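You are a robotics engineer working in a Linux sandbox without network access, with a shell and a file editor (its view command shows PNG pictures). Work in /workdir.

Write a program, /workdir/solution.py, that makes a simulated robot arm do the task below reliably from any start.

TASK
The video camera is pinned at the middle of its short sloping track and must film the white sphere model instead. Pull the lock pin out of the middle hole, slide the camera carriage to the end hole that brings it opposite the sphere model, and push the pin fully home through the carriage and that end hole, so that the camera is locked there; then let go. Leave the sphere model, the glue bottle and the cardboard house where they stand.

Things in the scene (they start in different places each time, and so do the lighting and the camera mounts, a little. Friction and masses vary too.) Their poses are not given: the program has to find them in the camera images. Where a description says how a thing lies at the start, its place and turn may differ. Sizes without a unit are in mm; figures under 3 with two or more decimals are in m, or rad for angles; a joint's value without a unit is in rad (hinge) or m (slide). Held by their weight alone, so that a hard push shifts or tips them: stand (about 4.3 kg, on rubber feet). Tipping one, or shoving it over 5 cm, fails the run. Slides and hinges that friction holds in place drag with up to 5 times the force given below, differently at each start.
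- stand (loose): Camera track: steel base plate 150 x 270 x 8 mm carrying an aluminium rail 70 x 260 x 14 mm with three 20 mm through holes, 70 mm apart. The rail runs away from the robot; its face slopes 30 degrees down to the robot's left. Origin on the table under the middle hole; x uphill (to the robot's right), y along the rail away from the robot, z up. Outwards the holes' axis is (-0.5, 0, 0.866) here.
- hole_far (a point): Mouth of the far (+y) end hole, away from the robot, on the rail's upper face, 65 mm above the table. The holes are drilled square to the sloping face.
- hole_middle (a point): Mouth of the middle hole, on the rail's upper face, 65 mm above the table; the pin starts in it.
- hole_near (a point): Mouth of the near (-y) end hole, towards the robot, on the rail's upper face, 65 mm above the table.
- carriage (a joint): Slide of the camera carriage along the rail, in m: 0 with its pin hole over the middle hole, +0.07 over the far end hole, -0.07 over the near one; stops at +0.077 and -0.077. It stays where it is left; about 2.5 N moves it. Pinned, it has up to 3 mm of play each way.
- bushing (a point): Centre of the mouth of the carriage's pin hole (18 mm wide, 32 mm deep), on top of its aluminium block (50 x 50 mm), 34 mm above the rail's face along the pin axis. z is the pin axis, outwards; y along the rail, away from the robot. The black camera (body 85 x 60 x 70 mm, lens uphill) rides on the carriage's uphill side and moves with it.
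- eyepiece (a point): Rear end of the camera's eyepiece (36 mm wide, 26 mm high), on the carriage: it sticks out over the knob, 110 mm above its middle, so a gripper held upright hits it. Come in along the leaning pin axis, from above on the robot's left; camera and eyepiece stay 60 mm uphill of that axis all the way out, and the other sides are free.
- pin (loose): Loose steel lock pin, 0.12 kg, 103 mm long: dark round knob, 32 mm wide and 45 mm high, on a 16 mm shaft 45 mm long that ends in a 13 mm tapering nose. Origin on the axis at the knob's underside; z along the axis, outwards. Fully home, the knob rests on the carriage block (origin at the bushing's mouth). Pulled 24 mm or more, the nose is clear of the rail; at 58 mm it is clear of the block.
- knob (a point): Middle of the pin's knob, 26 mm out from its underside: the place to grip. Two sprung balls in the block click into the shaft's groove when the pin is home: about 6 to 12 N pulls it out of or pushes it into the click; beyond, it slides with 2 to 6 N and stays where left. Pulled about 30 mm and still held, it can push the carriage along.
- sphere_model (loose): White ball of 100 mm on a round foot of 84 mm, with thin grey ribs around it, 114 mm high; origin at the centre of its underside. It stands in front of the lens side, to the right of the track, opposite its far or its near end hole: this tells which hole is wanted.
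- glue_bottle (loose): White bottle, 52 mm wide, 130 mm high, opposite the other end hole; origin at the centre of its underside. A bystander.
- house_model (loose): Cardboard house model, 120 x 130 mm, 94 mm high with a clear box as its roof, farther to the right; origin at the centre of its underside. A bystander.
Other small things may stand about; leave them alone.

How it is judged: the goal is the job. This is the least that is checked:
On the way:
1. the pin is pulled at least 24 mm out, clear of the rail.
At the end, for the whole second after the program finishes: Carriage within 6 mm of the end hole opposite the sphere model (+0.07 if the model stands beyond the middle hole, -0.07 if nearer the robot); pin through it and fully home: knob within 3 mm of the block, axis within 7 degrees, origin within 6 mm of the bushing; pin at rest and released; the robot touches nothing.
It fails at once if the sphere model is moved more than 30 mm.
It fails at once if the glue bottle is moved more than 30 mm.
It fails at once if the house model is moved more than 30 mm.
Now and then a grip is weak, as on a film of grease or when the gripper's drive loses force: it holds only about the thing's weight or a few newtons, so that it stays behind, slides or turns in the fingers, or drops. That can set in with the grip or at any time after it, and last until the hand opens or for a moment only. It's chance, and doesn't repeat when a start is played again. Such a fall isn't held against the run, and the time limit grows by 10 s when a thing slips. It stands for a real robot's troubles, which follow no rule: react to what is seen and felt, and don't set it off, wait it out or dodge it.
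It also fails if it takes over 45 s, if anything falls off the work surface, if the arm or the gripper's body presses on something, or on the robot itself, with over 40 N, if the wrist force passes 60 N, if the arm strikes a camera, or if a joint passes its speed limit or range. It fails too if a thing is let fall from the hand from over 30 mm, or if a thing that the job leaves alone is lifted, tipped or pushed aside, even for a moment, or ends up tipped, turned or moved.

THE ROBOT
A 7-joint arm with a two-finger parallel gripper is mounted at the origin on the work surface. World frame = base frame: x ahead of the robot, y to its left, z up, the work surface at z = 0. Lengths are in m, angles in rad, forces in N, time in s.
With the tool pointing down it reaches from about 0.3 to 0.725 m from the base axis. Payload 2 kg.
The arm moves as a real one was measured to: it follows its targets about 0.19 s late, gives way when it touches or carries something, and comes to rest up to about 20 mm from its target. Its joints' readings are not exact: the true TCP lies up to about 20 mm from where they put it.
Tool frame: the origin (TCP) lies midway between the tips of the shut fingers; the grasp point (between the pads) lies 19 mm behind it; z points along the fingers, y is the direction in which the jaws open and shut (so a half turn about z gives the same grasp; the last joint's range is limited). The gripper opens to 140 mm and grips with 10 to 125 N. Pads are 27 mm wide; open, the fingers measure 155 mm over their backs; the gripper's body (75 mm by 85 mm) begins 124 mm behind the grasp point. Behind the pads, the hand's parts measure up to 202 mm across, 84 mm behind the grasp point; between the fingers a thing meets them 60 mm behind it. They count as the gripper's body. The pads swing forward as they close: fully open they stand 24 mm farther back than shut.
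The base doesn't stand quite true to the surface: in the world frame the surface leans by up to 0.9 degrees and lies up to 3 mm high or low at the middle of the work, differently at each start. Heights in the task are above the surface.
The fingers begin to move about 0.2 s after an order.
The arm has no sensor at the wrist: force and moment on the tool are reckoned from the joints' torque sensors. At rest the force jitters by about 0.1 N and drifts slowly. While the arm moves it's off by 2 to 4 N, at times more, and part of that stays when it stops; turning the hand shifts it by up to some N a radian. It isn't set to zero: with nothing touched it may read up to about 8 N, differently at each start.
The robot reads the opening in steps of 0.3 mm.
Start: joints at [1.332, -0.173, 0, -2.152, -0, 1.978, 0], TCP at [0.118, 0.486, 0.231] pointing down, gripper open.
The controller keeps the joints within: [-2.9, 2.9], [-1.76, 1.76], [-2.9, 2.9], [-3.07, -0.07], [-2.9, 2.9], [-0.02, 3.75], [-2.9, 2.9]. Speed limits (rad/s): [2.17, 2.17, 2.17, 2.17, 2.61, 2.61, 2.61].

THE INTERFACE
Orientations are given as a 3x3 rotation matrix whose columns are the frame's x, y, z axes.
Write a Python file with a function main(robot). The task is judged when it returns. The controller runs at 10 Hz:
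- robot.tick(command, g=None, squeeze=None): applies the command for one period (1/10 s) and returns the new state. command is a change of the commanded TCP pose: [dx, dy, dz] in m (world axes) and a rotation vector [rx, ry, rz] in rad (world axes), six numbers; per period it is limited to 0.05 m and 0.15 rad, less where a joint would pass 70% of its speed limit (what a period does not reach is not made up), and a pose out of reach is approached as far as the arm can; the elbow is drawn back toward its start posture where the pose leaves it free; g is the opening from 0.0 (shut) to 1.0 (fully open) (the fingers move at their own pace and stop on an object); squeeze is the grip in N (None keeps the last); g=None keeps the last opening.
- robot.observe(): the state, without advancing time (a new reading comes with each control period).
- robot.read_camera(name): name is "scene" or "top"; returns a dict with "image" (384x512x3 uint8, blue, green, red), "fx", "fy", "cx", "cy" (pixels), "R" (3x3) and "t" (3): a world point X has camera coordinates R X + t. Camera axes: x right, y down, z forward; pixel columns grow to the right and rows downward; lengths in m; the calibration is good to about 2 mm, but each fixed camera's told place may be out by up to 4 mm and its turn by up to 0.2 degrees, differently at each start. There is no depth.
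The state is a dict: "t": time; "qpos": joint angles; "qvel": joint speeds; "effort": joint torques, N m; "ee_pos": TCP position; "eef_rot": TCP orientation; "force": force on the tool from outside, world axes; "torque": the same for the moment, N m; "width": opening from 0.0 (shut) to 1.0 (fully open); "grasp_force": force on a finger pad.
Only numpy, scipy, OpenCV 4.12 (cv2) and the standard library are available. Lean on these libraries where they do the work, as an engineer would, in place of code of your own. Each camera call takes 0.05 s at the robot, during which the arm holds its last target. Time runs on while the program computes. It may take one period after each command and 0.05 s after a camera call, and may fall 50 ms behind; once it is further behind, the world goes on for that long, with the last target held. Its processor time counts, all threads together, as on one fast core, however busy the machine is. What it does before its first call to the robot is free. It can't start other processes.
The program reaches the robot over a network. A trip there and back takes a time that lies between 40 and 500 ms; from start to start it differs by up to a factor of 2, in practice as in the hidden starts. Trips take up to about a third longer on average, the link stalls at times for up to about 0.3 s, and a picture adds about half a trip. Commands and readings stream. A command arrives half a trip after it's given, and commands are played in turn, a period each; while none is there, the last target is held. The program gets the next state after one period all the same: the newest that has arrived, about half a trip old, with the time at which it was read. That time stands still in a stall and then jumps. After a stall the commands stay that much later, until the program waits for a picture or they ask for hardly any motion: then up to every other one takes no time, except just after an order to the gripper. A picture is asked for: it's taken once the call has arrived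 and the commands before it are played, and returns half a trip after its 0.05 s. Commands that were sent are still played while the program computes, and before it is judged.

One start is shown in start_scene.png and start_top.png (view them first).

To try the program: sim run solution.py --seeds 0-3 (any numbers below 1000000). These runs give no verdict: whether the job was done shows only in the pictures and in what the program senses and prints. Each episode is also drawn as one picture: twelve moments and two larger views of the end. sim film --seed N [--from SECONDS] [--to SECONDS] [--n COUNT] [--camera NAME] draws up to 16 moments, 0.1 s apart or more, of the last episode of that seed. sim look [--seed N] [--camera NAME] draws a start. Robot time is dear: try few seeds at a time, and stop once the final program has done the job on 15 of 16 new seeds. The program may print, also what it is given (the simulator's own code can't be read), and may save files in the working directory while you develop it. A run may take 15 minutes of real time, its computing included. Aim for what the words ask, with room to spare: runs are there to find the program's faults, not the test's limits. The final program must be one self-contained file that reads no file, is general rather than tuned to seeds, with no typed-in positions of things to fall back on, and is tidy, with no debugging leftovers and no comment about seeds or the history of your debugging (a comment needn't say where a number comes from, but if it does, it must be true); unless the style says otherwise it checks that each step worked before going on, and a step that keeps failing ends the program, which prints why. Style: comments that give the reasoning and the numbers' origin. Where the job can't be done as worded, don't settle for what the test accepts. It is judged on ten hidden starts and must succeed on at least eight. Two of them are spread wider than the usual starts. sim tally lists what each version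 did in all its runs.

View /workdir/start_scene.png

View /workdir/start_top.png

```bash
cd /workdir; ls -la; sim --help; sim run --help; sim look --help; nproc; python3 -c "import cv2,scipy;print(cv2.__version__,scipy.__version__)"
```

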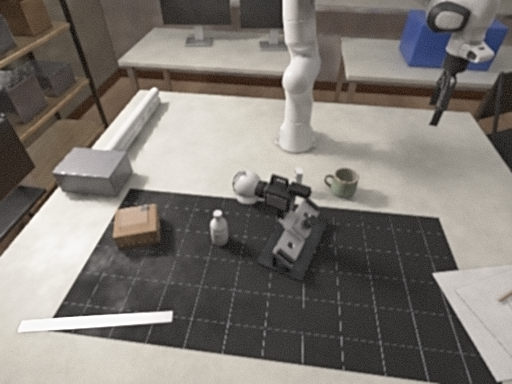

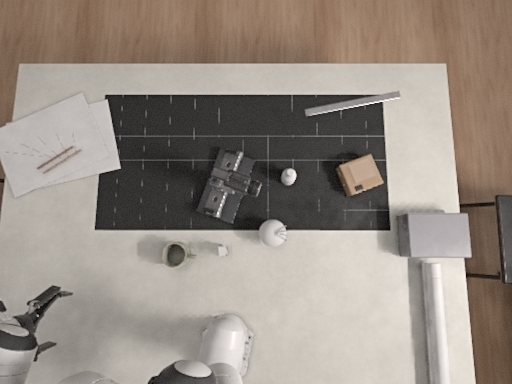

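```text
total 548
drwxr-xr-x  3 agent agent   4096 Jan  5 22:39 .
drwxr-xr-x 23 root  root    4096 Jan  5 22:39 ..
drwxr-xr-x  2 agent agent   4096 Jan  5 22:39 pics
-rw-r--r--  1 agent agent 299247 Jan  1  1970 start_scene.png
-rw-r--r--  1 agent agent 244556 Jan  1  1970 start_top.png
usage: sim [-h] {run,look,film,tally} ...

positional arguments:
  {run,look,film,tally}

options:
  -h, --help            show this help message and exit
usage: sim run [-h] [--seeds SEEDS] [--film] program

positional arguments:
  program

options:
  -h, --help     show this help message and exit
  --seeds SEEDS
  --film
usage: sim look [-h] [--seed SEED] [--camera CAMERA]

options:
  -h, --help       show this help message and exit
  --seed SEED
  --camera CAMERA
4
4.12.0 1.16.1
```

```bash
cd /workdir; ls pics; sim tally; sim look --seed 1; sim look --seed 2 --camera top; ls -la pics; python3 -c "
import cv2,numpy as np
a=cv2.imread('start_scene.png')[150:300,200:370];b=cv2.imread('start_top.png')[120:270,160:330]
cv2.imwrite('z.png',np.hstack([cv2.resize(x,None,fx=5,fy=5,interpolation=cv2.INTER_CUBIC) for x in (a,b)]))"
```

View /workdir/z.png

```text
no runs yet
picture: /workdir/pics/look_1.png
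picture: /workdir/pics/look_2.png
total 544
drwxr-xr-x 2 agent agent   4096 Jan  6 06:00 .
drwxr-xr-x 3 agent agent   4096 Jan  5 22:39 ..
-rw-r--r-- 1 agent agent 299235 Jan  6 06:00 look_1.png
-rw-r--r-- 1 agent agent 245623 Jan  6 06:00 look_2.png
```

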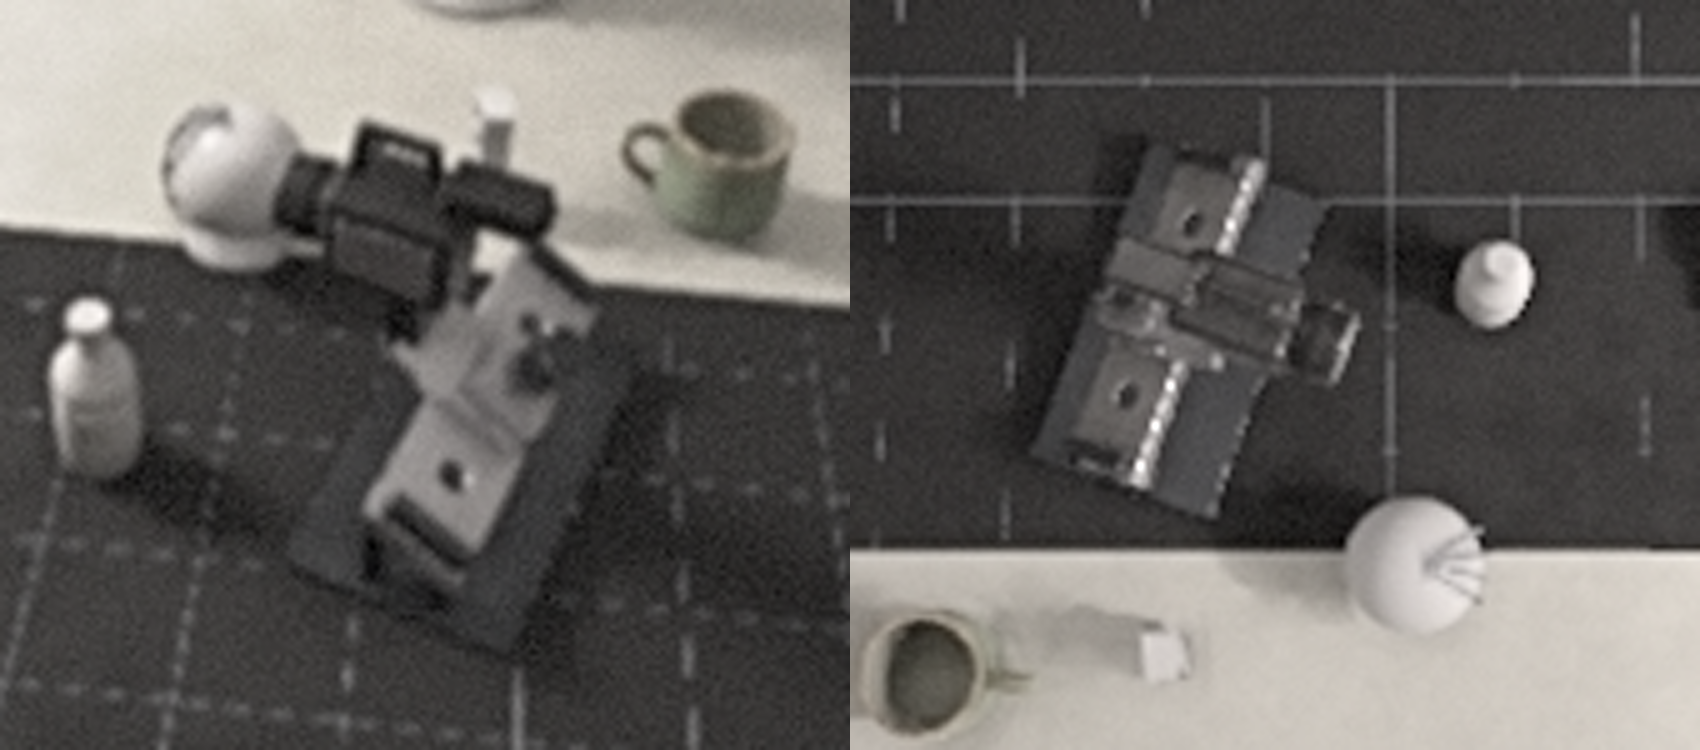

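```bash
cd /workdir; mkdir -p data; cat > grab.py <<'E'
import numpy as np, pickle, time
def main(robot):
    s=robot.observe(); out={'s':s,'scene':[],'top':[]}
    for i in range(3):
        for n in ('scene','top'):
            out[n].append(robot.read_camera(n)); print(n, robot.observe()['t'])
    print(s)
    for n in ('scene','top'):
        c=out[n][0]; print({k:v for k,v in c.items() if k!='image'}, -np.array(c['R']).T@c['t'])
    pickle.dump(out,open('/workdir/data/g_%d.pkl'%int(time.time()*1000),'wb'))
E
time sim run grab.py --seeds 0-1; ls data pics
```

```bash
cd /workdir; mkdir -p looks; time (for i in $(seq 0 23); do for c in top scene; do sim look --seed $i --camera $c >/dev/null; cp pics/look_$i.png looks/${c}_$i.png; done; done); python3 -c "
import cv2,numpy as np
for c in ('top','scene'):
  im=[cv2.imread(f'looks/{c}_{i}.png') for i in range(16)]
  cv2.imwrite(f'm_{c}.png',np.vstack([np.hstack(im[i*4:i*4+4]) for i in range(4)]))"
```

```text
seed 0: ran (2.99 s)
  peaks (forces smoothed over 0.04 s; joint_speed as a share of its limit): {'wrist_N': 0.05, 'joint_speed': 0.0}
  printed:
    scene 0.2083
    top 0.4917
    scene 0.775
    top 1.0583
    scene 1.3333
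    top 1.6167
    {'t': 0.0, 'qpos': array([ 1.33199649e+00, -1.66644869e-01,  7.51229041e-06, -2.15163863e+00,
           -6.51720288e-08,  1.97838932e+00,  7.55071952e-06]), 'qvel': array([-0.00145038, -0.00037488, -0.00113518,  0.00019857,  0.00073565,
            0.00176717,  0.00022781]), 'effort': array([  0.52580646, -28.11905883,   0.35183378,  24.82296015,
             0.94586646,   2.43382487,  -0.09155751]), 'ee_pos': array([0.11811184, 0.48518341, 0.22784844]), 'eef_rot': array([[ 2.36531658e-01,  9.71622529e-01, -1.56086294e-03],
           [ 9.71601336e-01, -2.36536808e-01, -6.41728958e-03],
           [-6.60438467e-03,  1.35562736e-06, -9.99978191e-01]]), 'force': array([ 1.38129164,  1.29655816, -2.08508884]), 'torque': array([ 0.17521583, -0.33523491, -0.09306858]), 'grasp_force': 0.0, 'width': 0.9997499999999999}
    {'fx': 327.18326656472806, 'fy': 327.18326656472806, 'cx': 254.63581479159558, 'cy': 191.87084335987657, 'R': array([[-0.11848275,  0.99286233,  0.01364636],
           [ 0.69154499,  0.09237176, -0.71640281],
           [-0.7125499 , -0.0754443 , -0.69755344]]), 't': array([ 0.1647447 , -0.23796591,  1.49631077])} [ 1.25027963 -0.02869935  0.87102911]
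    {'fx': 335.9785052513972, 'fy': 335.9785052513972, 'cx': 260.08004544406367, 'cy': 190.15286600252506, 'R': array([[-0.00589412, -0.99996261, -0.00632683],
           [-0.98773131,  0.00680914, -0.15601438],
           [ 0.15605163,  0.00532964, -0.98773452]]), 't': array([-0.11884611,  0.53866923,  1.21104362])} [ 0.34237464 -0.12896397  1.27947782]
seed 1: ran (2.79 s)
  peaks (forces smoothed over 0.04 s; joint_speed as a share of its limit): {'wrist_N': 0.05, 'joint_speed': 0.0}
  printed:
    scene 0.1833
    top 0.4333
    scene 0.675
    top 0.925
    scene 1.175
    top 1.425
    {'t': 0.0, 'qpos': array([ 1.33200505e+00, -1.66604636e-01, -1.00646720e-06, -2.15163599e+00,
            1.28535346e-06,  1.97840542e+00, -1.86496990e-06]), 'qvel': array([-0.00130039,  0.00015089,  0.00130685,  0.00155168,  0.00086052,
            0.00087661,  0.0005761 ]), 'effort': array([ -0.09746554, -26.82813735,  -0.26169813,  25.27135668,
             0.66743557,   3.10555625,  -0.07379868]), 'ee_pos': array([0.11811185, 0.48518605, 0.22783097]), 'eef_rot': array([[ 2.36522827e-01,  9.71624666e-01, -1.56852504e-03],
           [ 9.71603340e-01, -2.36528028e-01, -6.43755308e-03],
           [-6.62588550e-03, -1.35590855e-06, -9.99978049e-01]]), 'force': array([-0.182181  , -2.20448491, -0.56379779]), 'torque': array([-0.10038142,  0.02250128, -0.07393595]), 'grasp_force': 0.0, 'width': 0.9997499999999999}
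    {'fx': 327.18326656472806, 'fy': 327.18326656472806, 'cx': 254.63581479159558, 'cy': 191.87084335987657, 'R': array([[-0.07759371,  0.99696083,  0.00695135],
           [ 0.66957189,  0.05727636, -0.74053555],
           [-0.73868308, -0.05280647, -0.67198123]]), 't': array([ 0.134847  , -0.23402336,  1.48247476])} [ 1.26223777 -0.0427489   0.82195523]
    {'fx': 335.9785052513972, 'fy': 335.9785052513972, 'cx': 260.08004544406367, 'cy': 190.15286600252506, 'R': array([[-0.02001934, -0.99979824, -0.00164407],
           [-0.98810434,  0.02003591, -0.15247418],
           [ 0.15247636, -0.00142792, -0.98830609]]), 't': array([-0.09836255,  0.53970253,  1.23390845])} [ 0.34317139 -0.10739422  1.30160822]
2 run
data:
g_1799215618944.pkl
g_1799215619851.pkl

pics:
look_1.png
look_2.png

real	0m5.756s
user	0m0.034s
sys	0m0.007s
```

```text
cp: cannot stat 'pics/look_0.png': No such file or directory
cp: cannot stat 'pics/look_0.png': No such file or directory

real	1m0.076s
user	0m1.363s
sys	0m0.329s
[ WARN:0@0.010] global loadsave.cpp:275 findDecoder imread_('looks/top_0.png'): can't open/read file: check file path/integrity
Traceback (most recent call last):
  File "<string>", line 5, in <module>
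    cv2.imwrite(f'm_{c}.png',np.vstack([np.hstack(im[i*4:i*4+4]) for i in range(4)]))
                                        ~~~~~~~~~^^^^^^^^^^^^^^^
ValueError: all the input arrays must have same number of dimensions, but the array at index 0 has 1 dimension(s) and the array at index 1 has 3 dimension(s)
```

```bash
cd /workdir; ls pics; sim tally; python3 -c "
import cv2,numpy as np
for c in ('top','scene'):
  im=[cv2.imread(f'looks/{c}_{i}.png') for i in range(1,17)]
  cv2.imwrite(f'm_{c}.png',np.vstack([np.hstack(im[i*4:i*4+4]) for i in range(4)]))"
```

View /workdir/m_top.png

View /workdir/m_scene.png

```text
look_1.png
look_10.png
look_11.png
look_12.png
look_13.png
look_14.png
look_15.png
look_16.png
look_17.png
look_18.png
look_19.png
look_2.png
look_20.png
look_21.png
look_22.png
look_23.png
look_24.png
look_25.png
look_26.png
look_27.png
look_28.png
look_29.png
look_3.png
look_30.png
look_31.png
look_32.png
look_33.png
look_34.png
look_35.png
look_36.png
look_37.png
look_38.png
look_39.png
look_4.png
look_40.png
look_41.png
look_42.png
look_43.png
look_44.png
look_45.png
look_46.png
look_47.png
look_48.png
look_49.png
look_5.png
look_50.png
look_6.png
look_7.png
look_8.png
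look_9.png
version 1, grab.py: 2 runs, on seeds 0-1; peak wrist force 0 N, highest fall 0 mm, largest shift of a thing to be left alone 0 mm
The program as it stands hasn't run.
```

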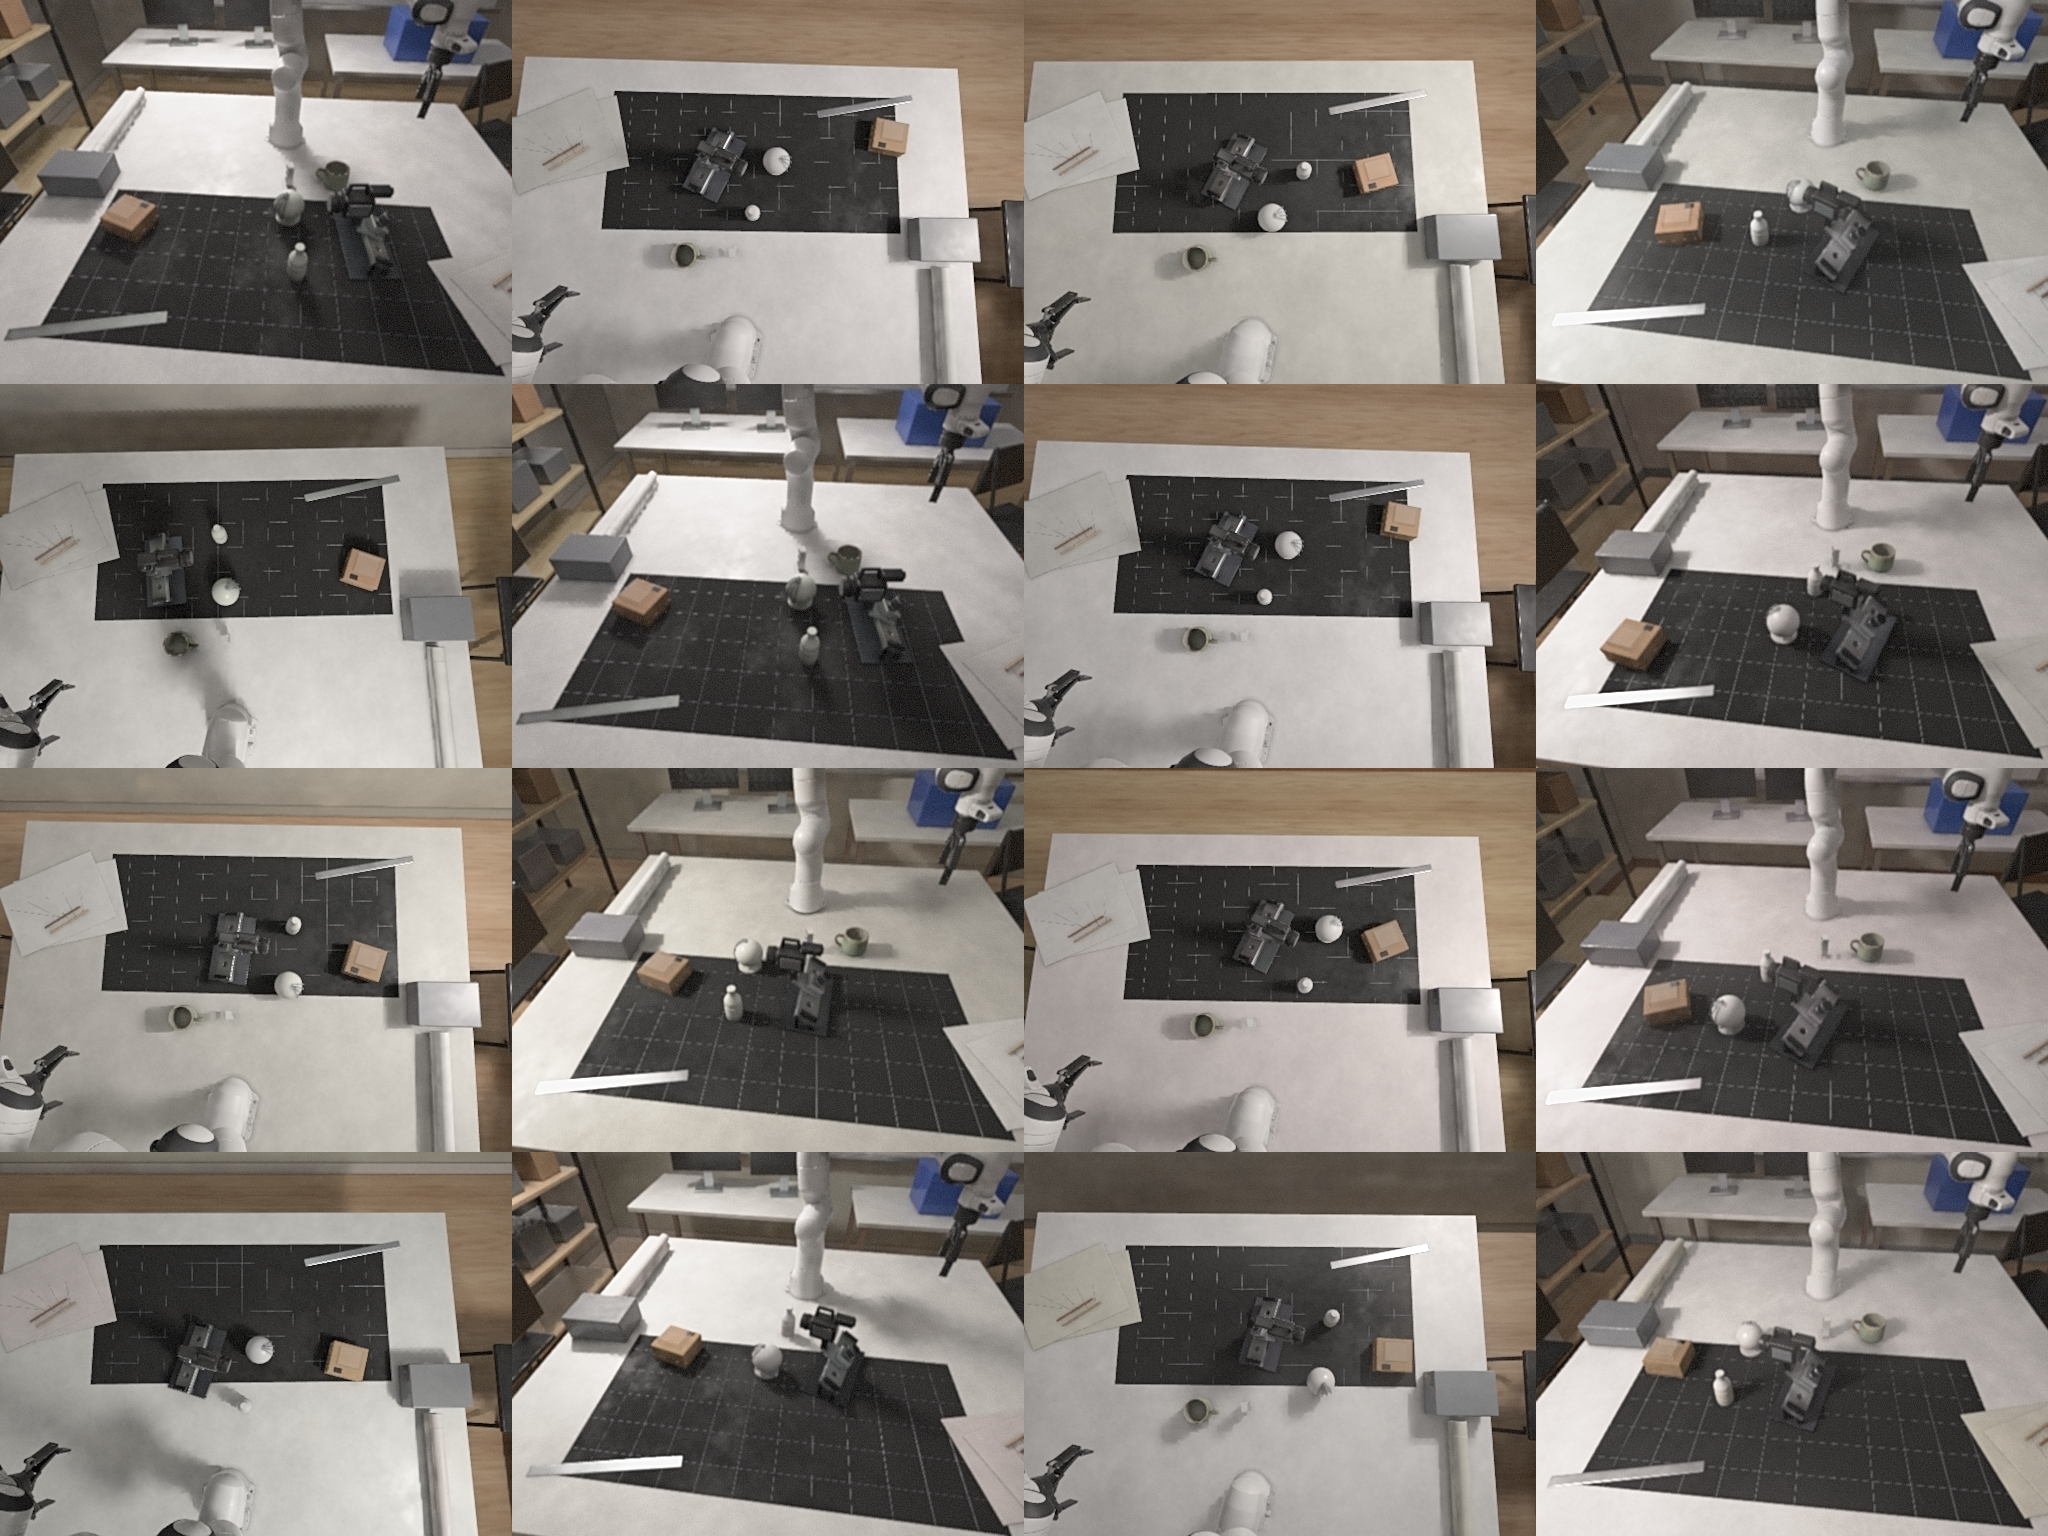

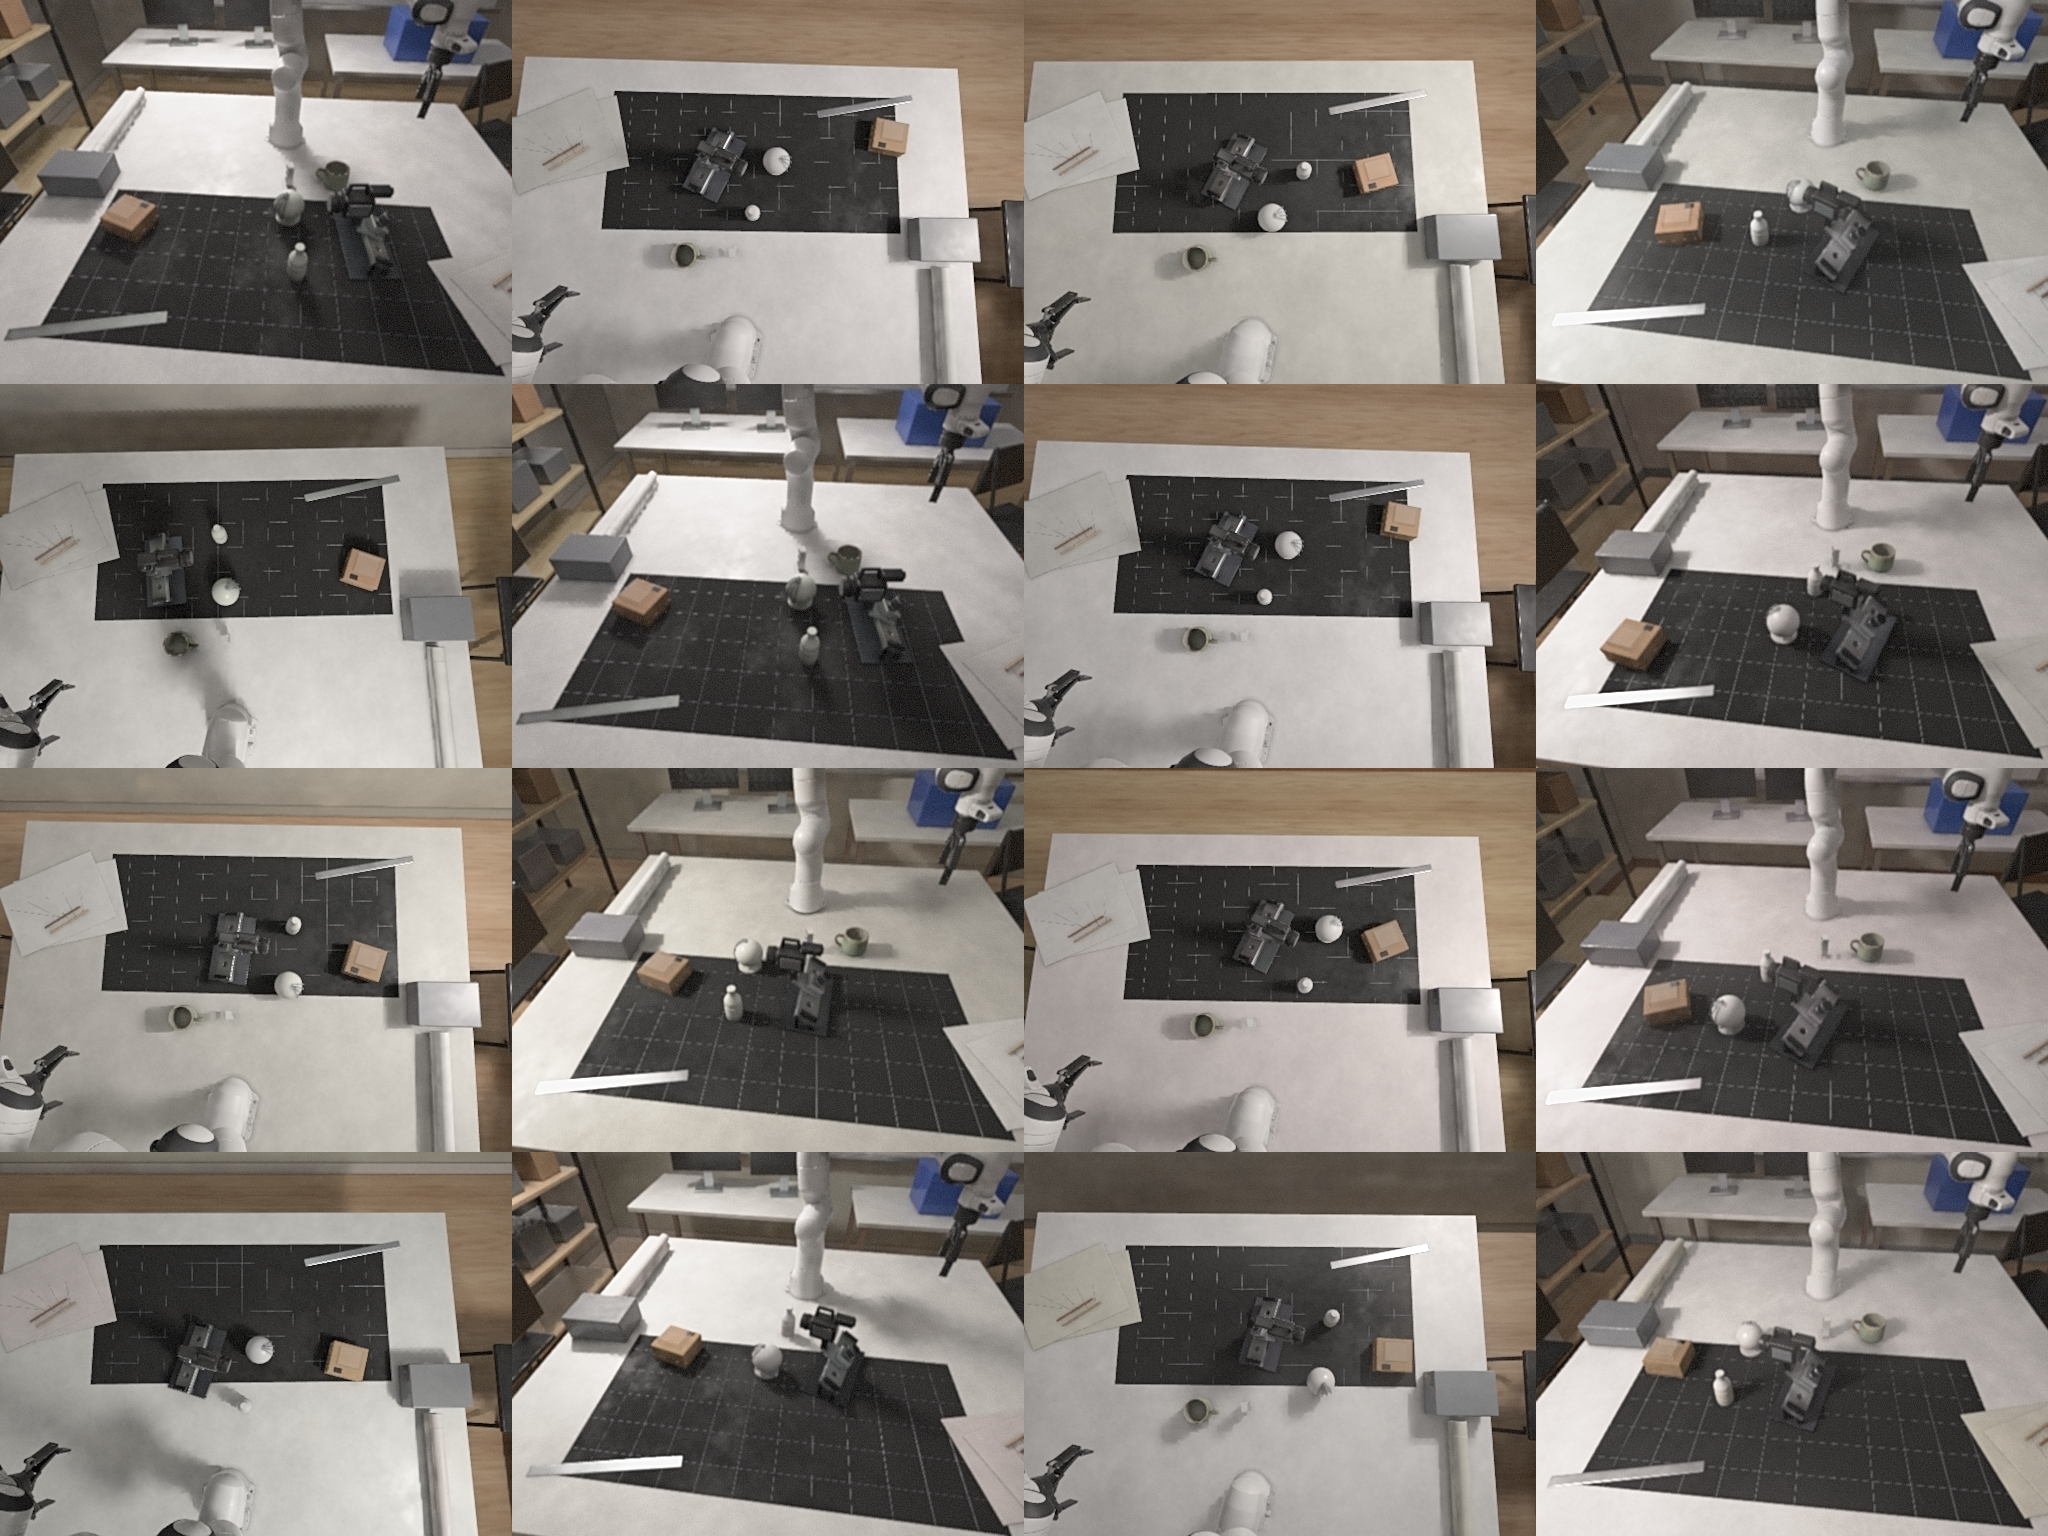

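```bash
cd /workdir; rm -r looks m_*.png; cat > grab.py <<'E'
import numpy as np, pickle, time
def main(robot):
    s=robot.observe(); out={'s':s,'scene':[],'top':[]}
    for i in range(2):
        for n in ('scene','top'):
            out[n].append(robot.read_camera(n))
    f='/workdir/data/g_%d.pkl'%int(abs(out['top'][0]['t'][0])*1e8)
    pickle.dump(out,open(f,'wb')); print(f, robot.observe()['t'])
E
sim run grab.py --seeds 2-15 > o.txt; python3 - <<'E'
import re,os,glob,pickle
t=open('o.txt').read()
for m in re.finditer(r'seed (\d+):.*?(/workdir/data/g_\d+.pkl) (\S+)',t,re.S):
    os.rename(m[2],f'data/s{m[1]}.pkl'); print(m[1],m[3])
for f in glob.glob('data/g_*'):
    d=pickle.load(open(f,'rb')); os.rename(f,'data/s0.pkl' if abs(d['top'][0]['t'][0]+0.118846)<1e-4 else 'data/s1.pkl')
import cv2,numpy as np
im=[cv2.imread(f'pics/look_{3+2*i}.png')[70:290,80:400] for i in range(24)]
m=np.vstack([np.hstack(im[i*6:i*6+6]) for i in range(4)])
cv2.imwrite('z.png',(255*(m/255.)**.6).astype('uint8'))
E
```

View /workdir/z.png

```text
2 0.6583
3 1.0083
4 0.7
5 0.7417
6 1.0167
7 0.925
8 0.8167
9 0.7
10 1.0083
11 0.7333
12 0.8833
13 0.7417
14 0.9833
15 0.75
```

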